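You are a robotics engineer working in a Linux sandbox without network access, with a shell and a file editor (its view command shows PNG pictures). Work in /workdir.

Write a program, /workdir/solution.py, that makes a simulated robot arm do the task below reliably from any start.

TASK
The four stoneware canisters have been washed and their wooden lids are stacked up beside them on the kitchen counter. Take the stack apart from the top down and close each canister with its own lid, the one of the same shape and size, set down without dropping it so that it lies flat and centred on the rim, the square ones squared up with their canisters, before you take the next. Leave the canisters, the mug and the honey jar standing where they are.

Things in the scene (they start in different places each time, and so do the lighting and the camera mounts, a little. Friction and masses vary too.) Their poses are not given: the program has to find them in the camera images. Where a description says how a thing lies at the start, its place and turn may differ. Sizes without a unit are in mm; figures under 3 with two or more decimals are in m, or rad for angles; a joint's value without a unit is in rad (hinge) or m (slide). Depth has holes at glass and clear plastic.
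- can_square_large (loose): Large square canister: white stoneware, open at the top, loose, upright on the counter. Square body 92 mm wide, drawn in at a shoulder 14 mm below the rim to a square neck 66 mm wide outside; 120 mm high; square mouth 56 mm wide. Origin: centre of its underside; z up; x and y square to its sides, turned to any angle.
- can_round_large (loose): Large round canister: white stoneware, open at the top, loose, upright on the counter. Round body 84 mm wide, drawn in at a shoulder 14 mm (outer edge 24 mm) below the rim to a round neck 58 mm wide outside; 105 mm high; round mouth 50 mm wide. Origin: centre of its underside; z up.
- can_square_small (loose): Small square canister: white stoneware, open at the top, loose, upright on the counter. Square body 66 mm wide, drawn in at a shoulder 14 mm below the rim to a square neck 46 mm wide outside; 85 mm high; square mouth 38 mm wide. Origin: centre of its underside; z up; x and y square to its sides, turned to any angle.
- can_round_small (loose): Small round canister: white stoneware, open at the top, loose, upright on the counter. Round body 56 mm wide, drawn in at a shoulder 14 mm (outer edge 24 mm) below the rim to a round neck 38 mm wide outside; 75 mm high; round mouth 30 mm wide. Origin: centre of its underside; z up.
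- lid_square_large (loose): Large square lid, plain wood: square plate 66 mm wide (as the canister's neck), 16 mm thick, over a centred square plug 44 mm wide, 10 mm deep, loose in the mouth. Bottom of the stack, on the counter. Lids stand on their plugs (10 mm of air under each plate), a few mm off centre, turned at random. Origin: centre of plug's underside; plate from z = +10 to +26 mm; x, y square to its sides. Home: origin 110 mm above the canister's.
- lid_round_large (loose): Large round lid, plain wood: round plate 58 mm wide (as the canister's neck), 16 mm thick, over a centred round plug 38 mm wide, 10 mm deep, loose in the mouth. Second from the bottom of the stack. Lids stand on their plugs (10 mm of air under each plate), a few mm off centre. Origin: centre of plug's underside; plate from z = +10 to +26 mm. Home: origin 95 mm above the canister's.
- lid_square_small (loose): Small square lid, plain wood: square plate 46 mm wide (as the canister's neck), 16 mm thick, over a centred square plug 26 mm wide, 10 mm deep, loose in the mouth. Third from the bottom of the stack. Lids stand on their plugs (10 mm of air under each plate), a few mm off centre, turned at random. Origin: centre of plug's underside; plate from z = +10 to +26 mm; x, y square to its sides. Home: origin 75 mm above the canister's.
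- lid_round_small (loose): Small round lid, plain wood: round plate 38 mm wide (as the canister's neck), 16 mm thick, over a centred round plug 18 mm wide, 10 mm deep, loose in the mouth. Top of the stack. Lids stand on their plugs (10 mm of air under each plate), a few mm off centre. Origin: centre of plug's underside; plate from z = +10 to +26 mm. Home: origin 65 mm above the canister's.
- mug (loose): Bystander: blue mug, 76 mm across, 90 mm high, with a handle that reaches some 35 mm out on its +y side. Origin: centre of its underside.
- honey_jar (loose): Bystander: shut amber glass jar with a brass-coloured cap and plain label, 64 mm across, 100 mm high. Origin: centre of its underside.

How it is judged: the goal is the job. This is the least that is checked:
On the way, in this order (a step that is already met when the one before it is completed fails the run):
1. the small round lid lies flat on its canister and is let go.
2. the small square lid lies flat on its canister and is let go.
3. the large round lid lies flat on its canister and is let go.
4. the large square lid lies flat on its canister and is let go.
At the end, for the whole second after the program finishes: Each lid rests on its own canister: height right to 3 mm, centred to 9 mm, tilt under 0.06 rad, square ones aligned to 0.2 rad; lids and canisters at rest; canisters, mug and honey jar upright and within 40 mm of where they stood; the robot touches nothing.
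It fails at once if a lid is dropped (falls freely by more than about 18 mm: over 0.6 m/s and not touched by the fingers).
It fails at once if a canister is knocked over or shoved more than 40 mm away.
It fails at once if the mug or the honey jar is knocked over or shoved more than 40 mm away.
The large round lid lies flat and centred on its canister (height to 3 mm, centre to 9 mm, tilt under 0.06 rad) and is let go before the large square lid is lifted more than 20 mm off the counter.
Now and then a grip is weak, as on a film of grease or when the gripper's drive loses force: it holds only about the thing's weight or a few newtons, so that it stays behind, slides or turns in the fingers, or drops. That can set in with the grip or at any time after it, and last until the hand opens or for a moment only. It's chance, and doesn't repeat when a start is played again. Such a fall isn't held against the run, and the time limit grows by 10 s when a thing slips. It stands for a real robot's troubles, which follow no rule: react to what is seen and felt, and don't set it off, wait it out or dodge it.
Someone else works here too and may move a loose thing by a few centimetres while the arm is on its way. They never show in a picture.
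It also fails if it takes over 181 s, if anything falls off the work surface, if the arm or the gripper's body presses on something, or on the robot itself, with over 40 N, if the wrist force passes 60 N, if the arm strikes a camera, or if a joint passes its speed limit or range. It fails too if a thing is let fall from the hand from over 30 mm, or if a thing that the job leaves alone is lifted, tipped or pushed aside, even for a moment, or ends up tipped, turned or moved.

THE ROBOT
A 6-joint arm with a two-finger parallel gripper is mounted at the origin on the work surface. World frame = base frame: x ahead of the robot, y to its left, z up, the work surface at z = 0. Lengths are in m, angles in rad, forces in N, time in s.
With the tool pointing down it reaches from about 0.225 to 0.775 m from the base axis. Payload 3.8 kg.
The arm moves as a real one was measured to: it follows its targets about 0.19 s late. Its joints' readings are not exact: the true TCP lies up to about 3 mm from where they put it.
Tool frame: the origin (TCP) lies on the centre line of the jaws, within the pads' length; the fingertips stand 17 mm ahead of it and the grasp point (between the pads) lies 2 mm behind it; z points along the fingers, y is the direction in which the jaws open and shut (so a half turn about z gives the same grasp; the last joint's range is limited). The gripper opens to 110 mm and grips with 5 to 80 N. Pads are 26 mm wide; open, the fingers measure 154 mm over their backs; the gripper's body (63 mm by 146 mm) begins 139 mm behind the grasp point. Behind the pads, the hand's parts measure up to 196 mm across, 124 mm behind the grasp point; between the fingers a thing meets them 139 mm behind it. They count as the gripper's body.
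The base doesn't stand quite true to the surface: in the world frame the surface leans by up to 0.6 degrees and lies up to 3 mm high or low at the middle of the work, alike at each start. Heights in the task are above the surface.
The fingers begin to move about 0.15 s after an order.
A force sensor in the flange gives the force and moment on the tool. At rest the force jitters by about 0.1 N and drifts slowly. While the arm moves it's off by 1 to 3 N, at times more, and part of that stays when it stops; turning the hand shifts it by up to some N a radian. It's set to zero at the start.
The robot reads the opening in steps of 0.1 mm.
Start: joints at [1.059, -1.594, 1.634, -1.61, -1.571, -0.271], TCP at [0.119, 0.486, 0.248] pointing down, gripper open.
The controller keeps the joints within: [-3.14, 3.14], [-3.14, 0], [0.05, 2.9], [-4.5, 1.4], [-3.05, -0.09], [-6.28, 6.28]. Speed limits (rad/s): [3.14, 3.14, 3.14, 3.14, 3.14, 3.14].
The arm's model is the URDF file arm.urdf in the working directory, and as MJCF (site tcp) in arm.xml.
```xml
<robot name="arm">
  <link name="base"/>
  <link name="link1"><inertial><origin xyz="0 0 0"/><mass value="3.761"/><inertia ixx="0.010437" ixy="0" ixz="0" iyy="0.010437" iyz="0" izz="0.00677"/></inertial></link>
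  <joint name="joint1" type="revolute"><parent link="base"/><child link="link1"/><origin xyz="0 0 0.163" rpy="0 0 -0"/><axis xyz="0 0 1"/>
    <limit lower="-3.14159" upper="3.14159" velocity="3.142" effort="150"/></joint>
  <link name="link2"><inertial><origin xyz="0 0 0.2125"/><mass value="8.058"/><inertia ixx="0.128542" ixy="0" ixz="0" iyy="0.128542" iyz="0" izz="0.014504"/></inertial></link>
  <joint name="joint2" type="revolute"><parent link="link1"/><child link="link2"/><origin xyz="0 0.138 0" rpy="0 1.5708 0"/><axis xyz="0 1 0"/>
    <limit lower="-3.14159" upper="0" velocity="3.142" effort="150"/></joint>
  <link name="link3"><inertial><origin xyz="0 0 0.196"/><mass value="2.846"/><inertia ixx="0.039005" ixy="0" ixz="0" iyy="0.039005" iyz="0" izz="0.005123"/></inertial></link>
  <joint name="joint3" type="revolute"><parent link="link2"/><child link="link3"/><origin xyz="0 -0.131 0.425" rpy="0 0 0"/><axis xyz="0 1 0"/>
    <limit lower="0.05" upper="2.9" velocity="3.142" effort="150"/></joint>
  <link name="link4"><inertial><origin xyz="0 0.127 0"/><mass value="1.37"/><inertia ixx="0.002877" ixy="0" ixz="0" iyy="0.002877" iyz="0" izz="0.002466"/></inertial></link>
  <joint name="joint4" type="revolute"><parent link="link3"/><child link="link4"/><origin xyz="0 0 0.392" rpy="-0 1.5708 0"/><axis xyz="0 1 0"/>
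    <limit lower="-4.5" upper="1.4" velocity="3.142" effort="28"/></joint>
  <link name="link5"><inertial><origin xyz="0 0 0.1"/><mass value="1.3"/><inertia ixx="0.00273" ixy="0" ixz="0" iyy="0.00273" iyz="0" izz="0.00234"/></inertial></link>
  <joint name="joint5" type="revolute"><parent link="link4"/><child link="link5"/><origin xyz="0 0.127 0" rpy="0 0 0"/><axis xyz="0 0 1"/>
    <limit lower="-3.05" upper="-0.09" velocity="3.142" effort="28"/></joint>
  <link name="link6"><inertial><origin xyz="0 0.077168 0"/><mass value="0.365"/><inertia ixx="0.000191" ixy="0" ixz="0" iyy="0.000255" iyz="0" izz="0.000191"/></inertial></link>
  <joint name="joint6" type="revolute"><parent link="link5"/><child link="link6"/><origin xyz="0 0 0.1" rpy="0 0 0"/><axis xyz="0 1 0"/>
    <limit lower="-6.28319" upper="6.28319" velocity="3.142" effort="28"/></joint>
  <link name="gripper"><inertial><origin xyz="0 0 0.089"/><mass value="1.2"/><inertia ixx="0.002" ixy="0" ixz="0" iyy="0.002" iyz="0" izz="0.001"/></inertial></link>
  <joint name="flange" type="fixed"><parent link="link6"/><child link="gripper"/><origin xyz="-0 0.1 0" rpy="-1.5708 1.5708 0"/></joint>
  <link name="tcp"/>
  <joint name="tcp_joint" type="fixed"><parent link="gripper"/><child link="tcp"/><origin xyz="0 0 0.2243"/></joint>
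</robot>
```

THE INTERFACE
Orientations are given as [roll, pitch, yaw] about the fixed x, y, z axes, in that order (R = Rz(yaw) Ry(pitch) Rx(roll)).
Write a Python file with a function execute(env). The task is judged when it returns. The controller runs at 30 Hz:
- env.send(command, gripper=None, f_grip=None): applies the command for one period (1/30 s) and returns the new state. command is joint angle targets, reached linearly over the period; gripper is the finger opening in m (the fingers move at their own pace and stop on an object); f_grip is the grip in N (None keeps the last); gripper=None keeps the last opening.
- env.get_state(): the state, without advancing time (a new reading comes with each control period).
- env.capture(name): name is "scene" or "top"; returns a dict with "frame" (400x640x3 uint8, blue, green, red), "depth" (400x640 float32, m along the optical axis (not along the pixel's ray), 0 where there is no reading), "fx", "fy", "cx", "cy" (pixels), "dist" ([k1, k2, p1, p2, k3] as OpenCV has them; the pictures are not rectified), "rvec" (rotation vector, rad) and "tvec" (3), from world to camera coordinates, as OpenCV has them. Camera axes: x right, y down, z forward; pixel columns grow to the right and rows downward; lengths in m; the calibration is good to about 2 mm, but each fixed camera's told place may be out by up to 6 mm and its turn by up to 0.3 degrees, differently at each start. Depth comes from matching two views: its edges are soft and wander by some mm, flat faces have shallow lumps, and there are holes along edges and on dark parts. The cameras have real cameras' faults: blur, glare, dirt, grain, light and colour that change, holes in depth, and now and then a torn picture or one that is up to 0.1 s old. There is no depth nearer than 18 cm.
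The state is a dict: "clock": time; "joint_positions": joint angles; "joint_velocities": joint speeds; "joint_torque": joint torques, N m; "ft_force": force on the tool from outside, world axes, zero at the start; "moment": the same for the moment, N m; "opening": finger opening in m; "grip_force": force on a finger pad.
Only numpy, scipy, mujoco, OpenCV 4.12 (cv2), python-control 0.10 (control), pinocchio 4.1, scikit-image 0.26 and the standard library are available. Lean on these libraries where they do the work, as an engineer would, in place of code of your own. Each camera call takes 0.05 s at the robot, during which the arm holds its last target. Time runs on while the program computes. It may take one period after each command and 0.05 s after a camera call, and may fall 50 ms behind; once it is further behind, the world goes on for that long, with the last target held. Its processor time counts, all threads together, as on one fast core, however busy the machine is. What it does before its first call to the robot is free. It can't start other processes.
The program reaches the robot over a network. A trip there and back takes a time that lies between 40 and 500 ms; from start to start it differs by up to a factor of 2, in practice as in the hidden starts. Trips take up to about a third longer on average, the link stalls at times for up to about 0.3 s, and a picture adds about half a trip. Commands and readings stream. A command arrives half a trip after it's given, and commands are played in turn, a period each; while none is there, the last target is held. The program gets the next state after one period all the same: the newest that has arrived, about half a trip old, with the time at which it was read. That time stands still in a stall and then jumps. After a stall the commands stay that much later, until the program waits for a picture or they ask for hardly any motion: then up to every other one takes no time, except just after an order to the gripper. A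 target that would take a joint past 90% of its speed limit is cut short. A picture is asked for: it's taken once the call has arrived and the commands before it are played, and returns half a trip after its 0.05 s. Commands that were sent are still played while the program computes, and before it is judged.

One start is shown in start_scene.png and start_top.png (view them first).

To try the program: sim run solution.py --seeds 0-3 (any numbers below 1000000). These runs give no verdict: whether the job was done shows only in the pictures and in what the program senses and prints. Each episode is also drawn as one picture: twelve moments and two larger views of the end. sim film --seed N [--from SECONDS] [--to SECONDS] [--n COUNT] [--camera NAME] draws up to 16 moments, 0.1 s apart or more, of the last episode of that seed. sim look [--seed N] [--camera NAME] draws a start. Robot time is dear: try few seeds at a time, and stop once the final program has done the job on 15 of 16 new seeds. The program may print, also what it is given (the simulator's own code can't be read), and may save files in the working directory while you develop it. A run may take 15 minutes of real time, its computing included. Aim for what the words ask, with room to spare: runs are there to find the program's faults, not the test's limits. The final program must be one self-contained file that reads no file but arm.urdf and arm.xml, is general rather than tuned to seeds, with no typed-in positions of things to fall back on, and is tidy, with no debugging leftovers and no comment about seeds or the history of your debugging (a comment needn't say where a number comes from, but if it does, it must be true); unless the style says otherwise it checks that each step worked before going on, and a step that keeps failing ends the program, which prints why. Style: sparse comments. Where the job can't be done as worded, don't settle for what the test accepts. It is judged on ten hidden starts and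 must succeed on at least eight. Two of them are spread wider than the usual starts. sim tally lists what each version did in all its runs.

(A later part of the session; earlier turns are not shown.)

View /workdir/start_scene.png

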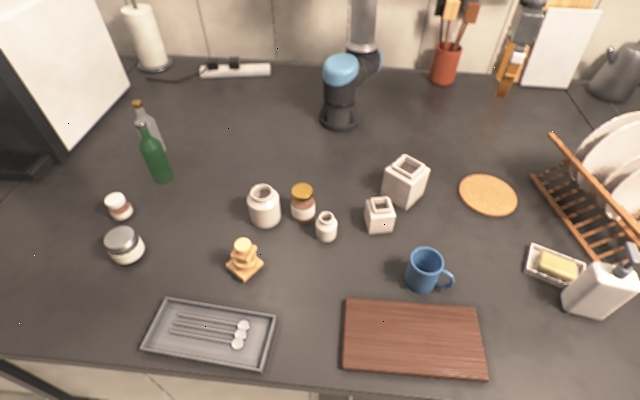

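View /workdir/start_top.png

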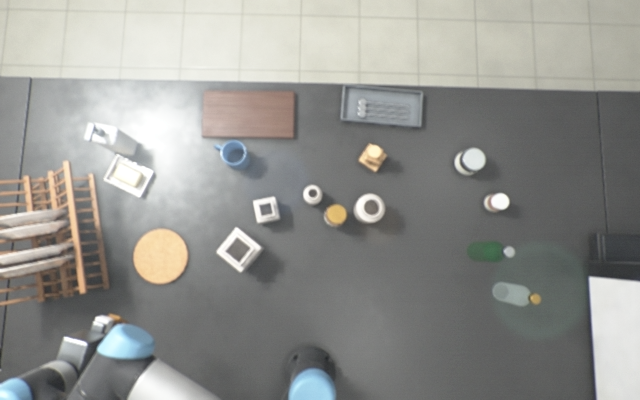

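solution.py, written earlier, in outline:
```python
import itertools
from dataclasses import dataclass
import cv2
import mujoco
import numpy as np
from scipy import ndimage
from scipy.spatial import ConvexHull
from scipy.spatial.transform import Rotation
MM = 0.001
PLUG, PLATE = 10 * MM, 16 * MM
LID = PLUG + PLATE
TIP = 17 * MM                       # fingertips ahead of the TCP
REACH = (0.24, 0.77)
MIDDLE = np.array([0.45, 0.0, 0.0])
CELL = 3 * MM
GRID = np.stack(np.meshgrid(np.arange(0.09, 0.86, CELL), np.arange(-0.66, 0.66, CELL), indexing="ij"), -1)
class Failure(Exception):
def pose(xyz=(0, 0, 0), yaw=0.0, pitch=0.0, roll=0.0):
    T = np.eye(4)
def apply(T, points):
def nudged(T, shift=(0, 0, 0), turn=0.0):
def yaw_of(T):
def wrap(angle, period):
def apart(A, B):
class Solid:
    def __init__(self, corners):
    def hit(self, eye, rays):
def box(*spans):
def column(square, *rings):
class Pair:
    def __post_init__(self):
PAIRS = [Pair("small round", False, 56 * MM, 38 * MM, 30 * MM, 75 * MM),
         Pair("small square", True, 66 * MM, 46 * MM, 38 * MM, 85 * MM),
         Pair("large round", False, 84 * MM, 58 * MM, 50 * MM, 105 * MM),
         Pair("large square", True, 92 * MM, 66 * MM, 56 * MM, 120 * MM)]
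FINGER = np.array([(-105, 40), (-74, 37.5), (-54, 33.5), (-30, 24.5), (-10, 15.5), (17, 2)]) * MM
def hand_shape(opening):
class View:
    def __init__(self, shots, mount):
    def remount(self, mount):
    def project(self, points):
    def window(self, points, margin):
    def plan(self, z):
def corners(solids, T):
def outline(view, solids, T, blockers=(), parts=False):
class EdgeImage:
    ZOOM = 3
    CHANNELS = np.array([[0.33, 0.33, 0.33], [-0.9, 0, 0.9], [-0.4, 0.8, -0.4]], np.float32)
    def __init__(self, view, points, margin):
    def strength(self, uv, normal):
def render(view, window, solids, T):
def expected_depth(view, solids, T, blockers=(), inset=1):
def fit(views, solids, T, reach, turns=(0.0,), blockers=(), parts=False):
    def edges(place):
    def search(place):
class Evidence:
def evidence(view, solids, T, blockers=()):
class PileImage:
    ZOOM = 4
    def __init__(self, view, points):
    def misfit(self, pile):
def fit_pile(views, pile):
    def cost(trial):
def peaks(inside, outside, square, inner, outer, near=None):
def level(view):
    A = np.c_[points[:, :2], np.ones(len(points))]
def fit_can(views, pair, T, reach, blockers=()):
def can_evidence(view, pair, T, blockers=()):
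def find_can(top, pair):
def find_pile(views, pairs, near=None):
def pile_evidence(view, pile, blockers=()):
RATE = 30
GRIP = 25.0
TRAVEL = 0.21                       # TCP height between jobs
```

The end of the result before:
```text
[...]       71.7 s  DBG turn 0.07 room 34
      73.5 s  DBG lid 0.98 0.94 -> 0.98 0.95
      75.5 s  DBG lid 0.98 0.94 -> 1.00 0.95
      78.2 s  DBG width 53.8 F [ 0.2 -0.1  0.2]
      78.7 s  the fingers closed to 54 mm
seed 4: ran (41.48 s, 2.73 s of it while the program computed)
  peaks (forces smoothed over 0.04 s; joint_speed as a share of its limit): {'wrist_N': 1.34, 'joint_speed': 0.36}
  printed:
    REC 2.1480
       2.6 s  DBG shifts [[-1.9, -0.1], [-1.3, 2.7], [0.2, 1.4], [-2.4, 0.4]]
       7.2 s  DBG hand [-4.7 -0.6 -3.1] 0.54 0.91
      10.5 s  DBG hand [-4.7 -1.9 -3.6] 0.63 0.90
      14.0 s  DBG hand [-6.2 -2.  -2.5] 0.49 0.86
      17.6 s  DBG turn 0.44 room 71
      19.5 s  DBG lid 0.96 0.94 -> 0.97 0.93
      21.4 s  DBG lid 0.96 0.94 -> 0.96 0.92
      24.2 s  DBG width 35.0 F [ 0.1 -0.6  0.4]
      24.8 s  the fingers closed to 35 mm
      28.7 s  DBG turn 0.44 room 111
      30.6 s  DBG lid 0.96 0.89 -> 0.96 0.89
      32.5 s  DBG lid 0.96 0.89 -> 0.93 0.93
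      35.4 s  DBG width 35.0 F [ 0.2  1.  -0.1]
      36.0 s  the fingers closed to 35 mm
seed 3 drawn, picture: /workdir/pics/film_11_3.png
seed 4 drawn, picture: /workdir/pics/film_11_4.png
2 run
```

```bash
cd /workdir; cat > rd.py <<'E'
import pickle,glob,os,numpy as np
def load(name):
    caps=[];log=[]
    if os.path.exists(f'data/r_{name}.pkl'):
        f=open(f'data/r_{name}.pkl','rb')
        while True:
            try: k,c,l=pickle.load(f)
            except Exception: break
            log+=l
            if c: caps.append(c)
    else:
        for p in sorted(glob.glob(f'data/r{name}/*.pkl')):
            k,c,l=pickle.load(open(p,'rb')); log+=l
            if c: c['depth']=c['depth'].astype(np.float32)/10000; caps.append(c)
    return caps,log
E
cat > dev.py <<'E'
import sys,os,pickle,shutil,numpy as np
sys.path.insert(0,'/workdir')
import solution
class Rec:
    def __init__(s,env): s.env=env; s.log=[]; s.name=None; s.k=0
    def get_state(s): return s.env.get_state()
    def send(s,q,**k):
        st=s.env.send(q,**k); s.log.append((np.array(q),k,st)); return st
    def save(s,c):
        with open(f'{s.dir}/{s.k:03d}.pkl','wb') as f: pickle.dump(('cap',c,s.log),f)
        s.log=[]; s.k+=1
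    def capture(s,n):
        c=s.env.capture(n)
        if s.name is None:
            s.name='%.4f'%abs(c['rvec'][0]); print('REC',s.name); s.dir=f'/workdir/data/r{s.name}'; shutil.rmtree(s.dir,ignore_errors=True); os.makedirs(s.dir)
        s.save(dict(c,name=n,s=s.env.get_state(),depth=np.round(np.minimum(c['depth'],6)*1e4).astype(np.uint16))); return c
def execute(env):
    r=Rec(env)
    try: solution.execute(r)
    finally: r.save(None)
E
python - <<'E'
from rd import *
from solution import *
np.set_printoptions(precision=2,suppress=True,linewidth=170)
caps,log=load('2.1830')
class E:
    def get_state(s): return log[0][2]
a=Arm(E())
for t0,t1,st in((21.5,23.8,2),(33,36,4),(39.5,46.5,3),(61.5,67.5,3)):
  for q,k,s in [l for l in log if t0<l[2]['clock']<t1][::st]:
    print('%.2f'%s['clock'],'z %.1f %.1f'%(a.forward(q)[2,3]*1e3,a.forward(s['joint_positions'])[2,3]*1e3),s['ft_force'],'%.1f %.1f'%(s['opening']*1e3,s['grip_force']))
  print()
T=[]
for c in caps:
    if c['name']=='scene' and c['s']['clock']>17:
        K=np.array([[c['fx'],0,c['cx']],[0,c['fy'],c['cy']],[0,0,1]]); p=a.forward(c['s']['joint_positions'])[:3,3]
        if p[0]<.3: p=np.array([.43,0,.08])
        uv=cv2.projectPoints(p[None],c['rvec'],c['tvec'],K,c['dist'])[0].ravel()
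        im=cv2.resize(cv2.getRectSubPix(c['frame'],(75,75),(uv[0],uv[1]+10)),(375,375),interpolation=cv2.INTER_CUBIC); cv2.putText(im,'%.1f'%c['s']['clock'],(5,20),0,.7,(0,255,0),2); T.append(im)
T+=[T[0]*0]*(-len(T)%5)
cv2.imwrite('a.png',np.vstack([np.hstack(T[i:i+5]) for i in range(0,len(T),5)]))
E
```

View /workdir/a.png

```text
21.51 z 108.0 120.8 [ 0.58 -1.86 -0.25] 64.1 0.0
21.58 z 107.1 118.1 [-0.03 -2.11 -0.51] 64.1 0.0
21.64 z 106.7 116.1 [ 0.26 -2.   -0.67] 64.1 0.0
21.71 z 106.6 113.8 [ 1.05 -2.13 -0.22] 64.1 0.0
21.78 z 106.6 111.7 [ 0.34 -1.95 -0.27] 64.1 0.0
21.84 z 106.6 110.2 [ 0.13 -1.58 -0.03] 64.1 0.0
21.91 z 106.6 108.8 [ 0.49 -1.92 -0.76] 64.1 0.0
21.97 z 106.6 108.0 [ 0.22 -1.74 -0.56] 64.1 0.0
22.03 z 106.6 107.3 [ 0.39 -1.8  -0.88] 64.1 0.0
22.08 z 106.6 107.0 [ 0.22 -2.14 -1.25] 64.1 0.0
22.18 z 106.6 106.7 [ 0.34 -2.18 -0.69] 64.1 0.0
22.23 z 106.6 106.7 [ 0.27 -2.3  -0.5 ] 64.1 0.0
22.32 z 106.6 106.6 [ 0.53 -2.23 -0.49] 64.1 0.0
22.38 z 106.6 106.6 [ 0.38 -1.83 -0.59] 64.1 0.0
22.45 z 106.6 106.6 [-0.05 -2.18 -0.36] 64.1 0.0
22.51 z 106.6 106.6 [ 0.09 -1.9  -0.47] 64.1 0.0
22.56 z 106.6 106.6 [ 0.34 -2.14 -0.33] 60.9 0.0
22.65 z 106.6 106.6 [ 0.43 -2.6  -0.06] 35.0 24.8
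22.72 z 106.6 106.6 [ 0.37 -1.99 -0.41] 35.0 25.0
22.76 z 106.6 106.6 [ 0.48 -2.02 -0.38] 35.0 25.0
22.84 z 106.6 106.6 [ 0.58 -2.06 -0.86] 33.5 24.6
22.89 z 106.6 106.6 [ 0.27 -1.89 -0.47] 33.4 24.7
22.98 z 106.6 106.6 [ 0.81 -1.76 -0.59] 33.4 24.7
23.03 z 106.6 106.6 [ 0.16 -2.21 -0.47] 33.4 24.7
23.12 z 106.6 106.6 [ 0.71 -1.9  -1.03] 33.4 24.7
23.17 z 106.6 106.6 [ 0.52 -1.85 -0.8 ] 33.4 24.7
23.24 z 106.6 106.6 [ 0.42 -1.92 -0.77] 33.4 24.7
23.30 z 106.6 106.6 [ 0.8  -2.33 -0.74] 33.4 24.7
23.38 z 106.6 106.6 [ 0.6  -2.14 -0.56] 33.4 24.7
23.45 z 106.6 106.6 [ 0.4  -1.99 -0.7 ] 33.4 24.7
23.51 z 106.6 106.6 [ 0.51 -2.25 -0.72] 33.4 24.7
23.54 z 106.6 106.6 [ 0.5  -2.03 -0.59] 33.4 24.7
23.64 z 106.6 106.6 [ 0.55 -1.7  -0.6 ] 47.6 0.0
23.72 z 106.6 106.6 [ 0.36 -1.93 -0.63] 60.7 0.0
23.77 z 106.6 106.6 [ 0.07 -2.29 -0.65] 62.9 0.0

33.03 z 106.6 108.5 [ 0.3  -1.21 -0.87] 64.1 0.0
33.18 z 106.6 107.0 [ 0.33 -1.68 -0.66] 64.1 0.0
33.31 z 106.6 106.7 [ 0.14 -1.47 -0.86] 64.1 0.0
33.45 z 106.6 106.6 [ 0.54 -2.01 -0.6 ] 64.1 0.0
33.58 z 106.6 106.6 [ 0.43 -1.93 -0.68] 64.1 0.0
33.72 z 106.6 106.6 [ 0.15 -2.01 -0.46] 59.2 0.0
33.84 z 106.6 106.6 [ 0.74 -1.44 -0.6 ] 33.3 25.0
33.98 z 106.6 106.6 [ 0.4  -1.62 -0.68] 33.3 25.0
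34.12 z 106.6 106.6 [ 0.26 -1.88 -0.58] 33.3 25.0
34.24 z 106.6 106.6 [ 0.35 -1.79 -1.02] 35.8 6.1
34.37 z 106.6 106.6 [ 0.59 -1.78 -0.96] 35.8 5.8
34.52 z 106.6 106.6 [ 0.38 -1.77 -0.99] 35.8 5.8
34.65 z 108.0 106.6 [ 0.29 -1.46 -1.04] 35.8 5.8
34.78 z 118.4 106.6 [ 0.4  -1.6  -1.19] 35.8 5.8
34.88 z 134.7 106.6 [ 0.26 -1.74 -1.12] 35.8 5.8
35.02 z 150.2 109.4 [ 0.3  -2.04 -2.26] 35.8 5.8
35.14 z 158.2 117.4 [ 0.44 -2.38 -1.49] 35.8 5.8
35.32 z 158.6 136.2 [ 0.42 -2.43 -0.56] 35.8 5.8
35.44 z 158.6 148.6 [ 0.11 -1.47 -0.62] 35.8 5.8
35.58 z 158.6 155.7 [ 0.35 -2.02 -0.84] 35.8 5.8
35.72 z 158.7 157.9 [ 0.31 -3.21 -0.35] 35.8 5.8
35.85 z 158.8 158.5 [-0.9  -3.01 -1.47] 35.8 5.8
35.98 z 158.9 158.9 [-0.27 -2.69 -0.39] 35.8 5.8

39.51 z 108.3 114.1 [ 0.26 -2.28 -0.1 ] 35.8 5.8
39.63 z 108.3 110.4 [ 0.03 -2.65  0.17] 35.8 5.8
39.73 z 108.3 109.1 [-0.44 -2.8  -0.18] 35.8 5.8
39.82 z 108.3 108.6 [-0.62 -2.52 -0.07] 35.8 5.8
39.91 z 108.3 108.4 [-0.81 -2.79 -0.27] 35.8 5.8
40.02 z 108.3 108.3 [-0.9  -2.92 -0.28] 35.8 5.8
40.12 z 108.1 108.3 [-0.96 -3.41 -0.03] 35.8 5.8
40.23 z 107.6 108.3 [-0.35 -2.77 -0.36] 35.8 5.8
40.33 z 107.1 108.3 [-0.42 -3.25 -0.38] 35.8 5.8
40.43 z 106.6 108.2 [-0.57 -3.06 -0.52] 35.8 5.8
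40.52 z 106.1 107.9 [-0.73 -3.61 -0.07] 35.8 5.8
40.62 z 105.6 107.6 [-1.06 -3.34 -0.12] 35.8 5.8
40.71 z 105.1 107.2 [-1.27 -2.74 -0.56] 35.8 5.8
40.83 z 104.6 106.7 [-0.7  -2.58 -0.23] 35.8 5.8
40.93 z 104.1 106.1 [-0.89 -2.21 -0.16] 35.8 5.8
41.02 z 103.6 105.6 [-0.5  -2.92  0.14] 35.8 5.8
41.10 z 103.1 105.3 [-0.44 -2.73 -0.3 ] 35.8 5.8
41.23 z 102.6 104.6 [-0.18 -2.74 -0.83] 35.8 5.8
41.33 z 102.1 104.1 [ 0.02 -2.48 -0.99] 35.8 5.8
41.39 z 101.6 103.9 [ 0.6  -2.76 -1.17] 35.8 5.8
41.52 z 101.1 103.2 [-0.51 -2.2  -1.13] 35.8 5.8
41.63 z 100.6 102.7 [-0.47 -1.84 -0.6 ] 35.8 5.8
41.73 z 100.1 102.2 [-0.46 -2.69 -0.69] 35.8 5.8
41.83 z 99.6 101.7 [-0.23 -2.52 -0.33] 35.8 5.8
41.89 z 99.1 101.4 [-0.34 -3.01  0.1 ] 35.8 5.8
42.02 z 98.6 100.7 [-0.17 -3.1  -0.55] 35.8 5.8
42.13 z 98.1 100.1 [ 0.28 -3.26 -0.36] 35.8 5.8
42.21 z 97.6 99.8 [-0.78 -3.31 -0.9 ] 35.8 5.8
42.33 z 97.1 99.2 [-0.2  -2.52 -0.87] 35.8 5.8
42.41 z 96.6 98.8 [ 0.52 -2.06 -1.04] 35.8 5.8
42.52 z 96.1 98.2 [ 0.27 -2.39 -0.96] 35.8 5.8
42.62 z 95.6 97.7 [-0.33 -2.04 -1.26] 35.8 5.8
42.73 z 95.1 97.2 [-0.21 -2.21 -0.78] 35.8 5.8
42.83 z 94.6 96.7 [-0.28 -2.3  -0.99] 35.8 5.8
42.93 z 94.1 96.1 [-0.72 -2.69 -0.89] 35.8 5.8
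43.00 z 93.6 95.8 [-0.46 -2.68 -1.42] 35.8 5.8
43.12 z 93.1 95.3 [-0.31 -2.79 -0.77] 35.8 5.8
43.23 z 92.6 94.7 [-0.11 -2.58 -0.03] 35.8 5.8
43.33 z 92.1 94.2 [-0.67 -2.83  0.49] 35.8 5.8
43.41 z 91.6 93.8 [-0.58 -3.42  0.28] 35.9 5.8
43.52 z 91.1 93.4 [-0.67 -2.68  0.34] 35.9 5.8
43.62 z 90.6 92.8 [-0.36 -2.95  0.05] 35.9 5.8
43.72 z 90.1 92.3 [-0.95 -2.73 -0.06] 36.0 5.8
43.83 z 89.6 91.8 [-1.26 -3.06 -0.02] 36.0 5.9
43.92 z 89.1 91.4 [-0.78 -2.27  0.76] 36.0 5.9
44.03 z 88.6 90.9 [-0.75 -2.6   1.84] 36.2 5.9
44.12 z 88.3 90.5 [-0.78 -2.45  2.21] 36.3 5.9
44.23 z 88.5 90.1 [-0.97 -2.36  2.93] 36.4 5.8
44.33 z 89.5 89.5 [-0.   -2.2  -0.03] 36.2 5.5
44.42 z 90.3 88.9 [-0.38 -2.49 -0.32] 36.2 5.8
44.53 z 90.3 88.6 [-0.53 -2.68 -0.14] 36.2 5.8
44.62 z 90.3 88.9 [-0.33 -1.87 -1.26] 36.2 5.8
44.73 z 90.3 89.6 [-0.32 -2.81 -1.04] 36.2 5.8
44.83 z 90.3 90.0 [-0.1  -2.54 -1.  ] 36.2 5.8
44.92 z 90.3 90.2 [-0.31 -2.59 -1.42] 36.2 5.8
45.01 z 90.3 90.2 [-0.47 -2.47 -0.9 ] 36.2 5.8
45.12 z 90.3 90.3 [-0.58 -2.38 -1.26] 36.2 5.8
45.23 z 90.3 90.3 [-0.83 -2.58 -1.03] 36.2 5.8
45.30 z 90.3 90.3 [-0.39 -2.55 -1.41] 36.2 5.8
45.43 z 90.3 90.3 [-0.83 -2.46 -1.09] 51.7 0.0
45.53 z 91.6 90.3 [-0.78 -2.25 -0.99] 53.7 0.0
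45.62 z 97.8 90.3 [-0.69 -2.22 -1.12] 54.0 0.0
45.73 z 106.9 90.3 [-0.59 -2.63 -1.46] 54.0 0.0
45.83 z 115.4 90.6 [-0.4  -2.13 -1.04] 54.0 0.0
45.91 z 120.0 92.5 [-0.48 -2.39 -1.38] 54.0 0.0
46.02 z 121.7 98.4 [-0.33 -2.45 -1.64] 54.0 0.0
46.11 z 128.8 105.4 [-0.81 -2.83 -1.71] 54.0 0.0
46.23 z 141.0 113.7 [-0.17 -2.76 -0.59] 54.0 0.0
46.33 z 156.5 118.5 [-0.29 -1.95 -1.24] 54.0 0.0
46.42 z 173.2 122.6 [-0.15 -3.4  -1.61] 54.0 0.0

61.53 z 117.6 119.7 [ 0.07 -2.97 -1.01] 43.4 25.0
61.64 z 117.6 118.2 [ 0.81 -1.9  -0.15] 43.4 25.0
61.74 z 117.6 117.8 [ 0.89 -1.99 -0.49] 43.4 25.0
61.84 z 117.6 117.6 [ 0.46 -1.69 -0.88] 43.4 25.0
61.93 z 117.6 117.5 [ 0.49 -2.22 -0.52] 43.4 25.0
62.03 z 117.2 117.5 [ 0.37 -1.8  -0.36] 43.4 25.0
62.12 z 116.7 117.5 [ 0.32 -2.22 -0.44] 43.4 25.0
62.23 z 116.2 117.5 [ 0.2  -2.27 -0.63] 43.4 25.0
62.33 z 115.7 117.4 [ 0.53 -2.03 -1.08] 43.4 25.0
62.43 z 115.2 117.1 [ 0.41 -2.49 -0.28] 43.4 25.0
62.55 z 114.7 116.6 [ 0.03 -2.48 -0.55] 43.4 25.0
62.64 z 114.2 116.2 [-0.43 -2.1   0.13] 43.4 25.0
62.72 z 113.7 115.8 [-0.19 -2.46 -0.47] 43.4 25.0
62.84 z 113.2 115.2 [-0.29 -2.65 -0.53] 43.4 25.0
62.91 z 112.7 114.9 [ 0.62 -1.95 -0.41] 43.4 25.0
63.02 z 112.2 114.3 [-1.16 -2.05 -0.53] 43.4 25.0
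63.14 z 111.7 113.7 [-0.5  -2.34 -0.08] 43.4 25.0
63.25 z 111.2 113.2 [-0.02 -2.2  -0.2 ] 43.4 25.0
63.34 z 110.7 112.8 [-0.14 -2.   -0.58] 43.4 25.0
63.43 z 110.2 112.3 [-0.19 -1.75 -0.4 ] 43.4 25.0
63.55 z 109.7 111.7 [-0.27 -2.24 -0.83] 43.4 25.0
63.62 z 109.2 111.4 [-0.51 -2.24 -0.58] 43.4 25.0
63.75 z 108.7 110.7 [-0.45 -2.66 -1.34] 43.4 25.0
63.82 z 108.2 110.4 [-0.11 -1.73 -0.79] 43.4 25.0
63.95 z 107.7 109.8 [-0.37 -2.22 -1.45] 43.4 25.0
64.02 z 107.2 109.4 [-0.45 -2.74 -1.57] 43.4 25.0
64.12 z 106.7 108.9 [ 0.17 -2.37 -1.17] 43.4 25.0
64.24 z 106.2 108.3 [ 0.15 -2.7  -0.67] 43.4 25.0
64.34 z 105.7 107.7 [ 0.76 -2.69 -0.98] 43.4 25.0
64.42 z 105.2 107.4 [ 0.14 -2.58 -0.54] 43.4 25.0
64.51 z 104.7 107.0 [ 0.2  -2.87 -0.7 ] 43.4 25.0
64.65 z 104.2 106.2 [-0.26 -2.41 -0.21] 43.4 25.0
64.74 z 103.7 105.8 [ 0.31 -2.61 -0.5 ] 43.4 25.0
64.85 z 103.2 105.2 [-0.19 -2.87 -0.44] 43.4 25.0
64.93 z 102.7 104.8 [-0.23 -2.32 -0.19] 43.4 25.0
65.04 z 102.2 104.3 [-0.83 -2.74 -0.41] 43.4 25.0
65.13 z 101.7 103.8 [-0.46 -2.76 -0.34] 43.4 25.0
65.24 z 101.2 103.3 [-0.04 -2.97 -0.54] 43.4 25.0
65.33 z 100.7 103.0 [-1.42 -2.61  4.11] 43.4 25.0
65.44 z 101.3 102.9 [-2.09 -2.41  7.48] 43.4 25.0
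65.54 z 102.5 102.8 [-2.72 -2.04 11.24] 43.4 25.0
65.64 z 103.0 102.7 [-3.42 -1.63 16.05] 43.4 25.0
65.74 z 103.0 102.7 [-2.97 -1.44 16.22] 43.4 25.0
65.84 z 103.0 102.8 [-0.71 -2.08  9.03] 43.4 25.0
65.94 z 103.0 103.0 [ 1.64 -2.27  3.27] 43.4 25.0
66.04 z 103.0 103.1 [ 1.   -2.49  1.73] 43.4 25.0
66.14 z 103.0 103.1 [ 0.64 -3.11  0.66] 43.4 25.0
66.22 z 103.0 103.2 [ 0.71 -2.47  0.49] 43.4 25.0
66.35 z 103.0 103.2 [ 0.24 -2.73  0.48] 43.4 25.0
66.44 z 103.0 103.2 [ 0.57 -2.35  0.15] 43.4 25.0
66.54 z 103.0 103.2 [ 0.51 -2.39  0.66] 43.4 25.0
66.63 z 103.0 103.1 [-0.02 -2.58 -0.72] 48.2 0.0
66.75 z 103.0 103.0 [-0.47 -2.17 -0.53] 60.8 0.0
66.84 z 105.9 103.0 [-0.37 -2.33 -0.7 ] 61.8 0.0
66.95 z 113.4 103.1 [-0.43 -2.52 -0.63] 62.0 0.0
67.03 z 122.7 103.1 [-0.49 -2.49 -1.16] 62.0 0.0
67.13 z 130.2 103.7 [-0.28 -2.42 -1.88] 62.0 0.0
67.25 z 133.0 108.0 [-0.13 -2.72 -1.24] 62.0 0.0
67.35 z 136.2 114.8 [-0.35 -2.3  -0.77] 62.0 0.0
67.45 z 145.0 122.5 [-0.26 -2.86 -1.74] 62.0 0.0
67.46 z 158.1 123.2 [ 0.04 -2.55 -1.21] 62.0 0.0
67.46 z 173.4 123.2 [ 0.04 -2.55 -1.21] 62.0 0.0
```

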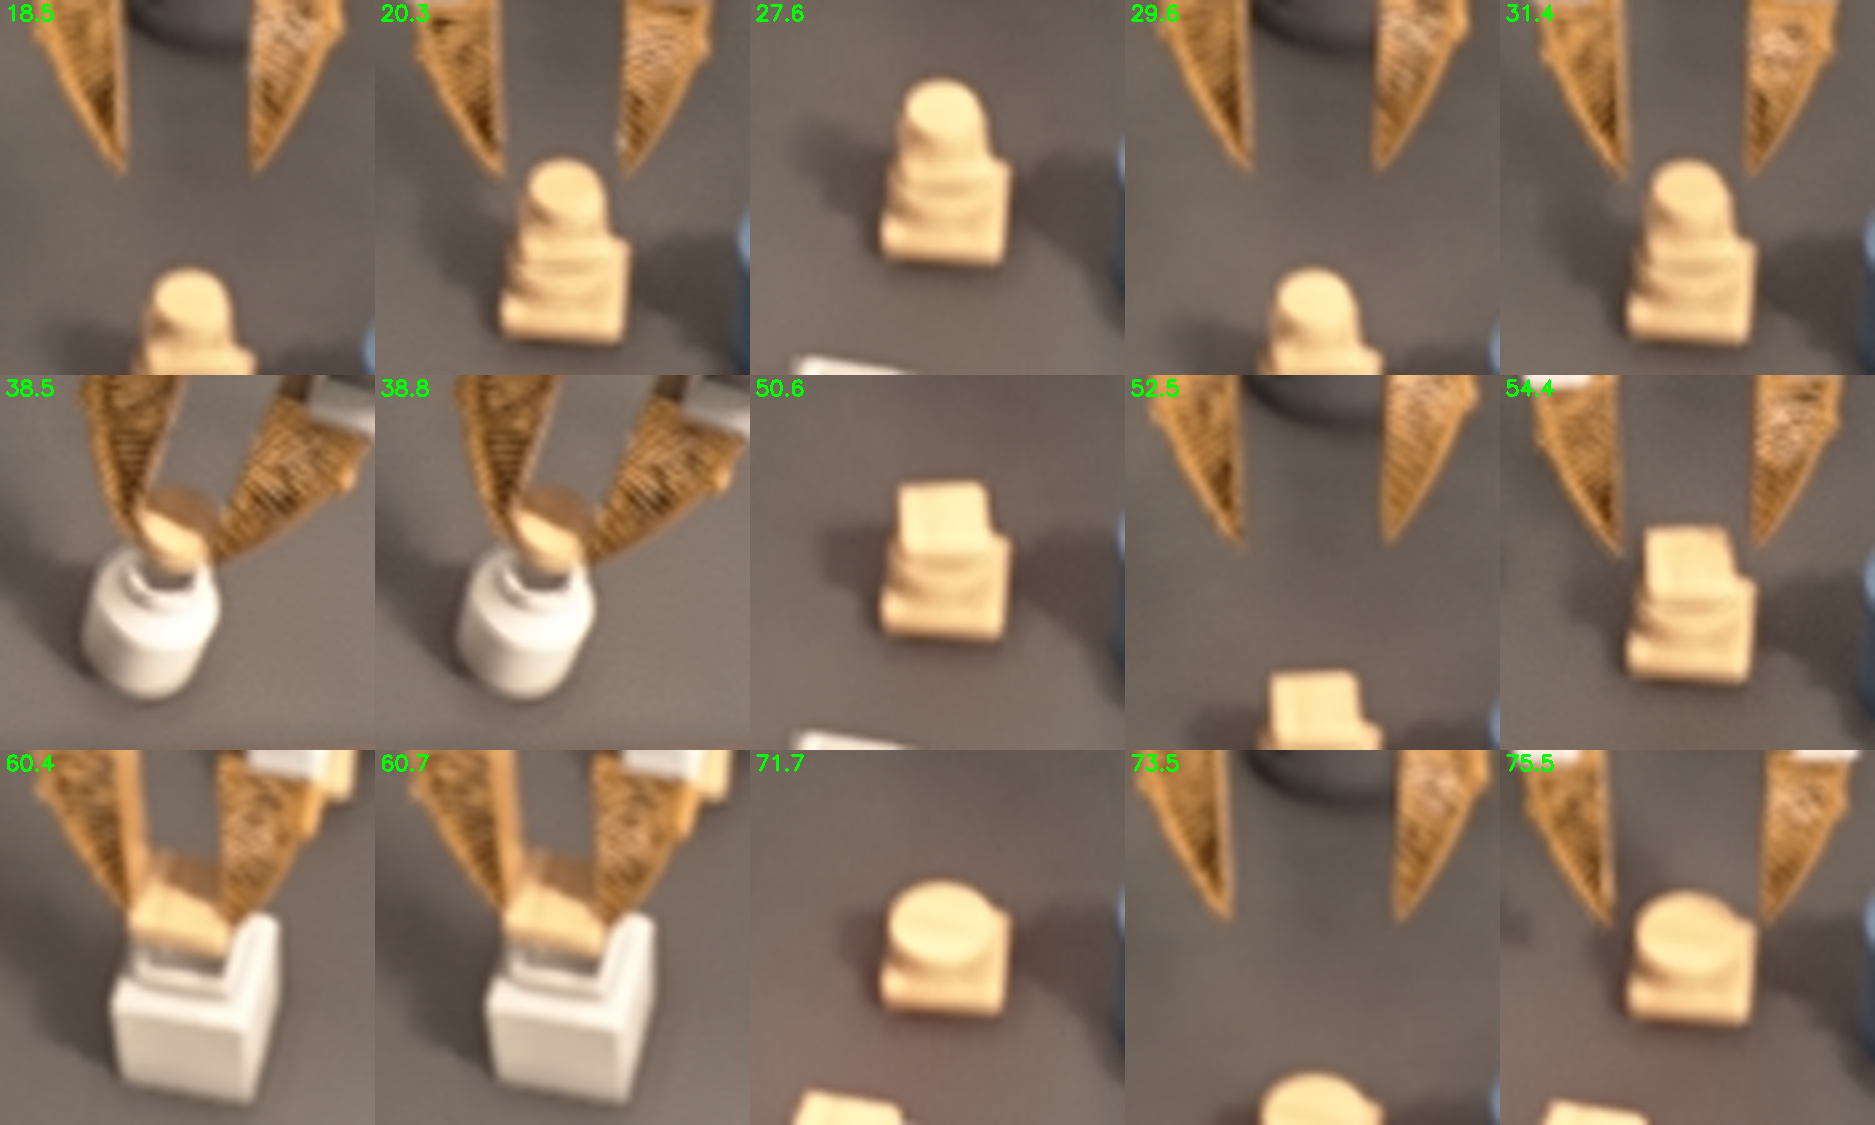

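View /workdir/pics/film_11_3.png

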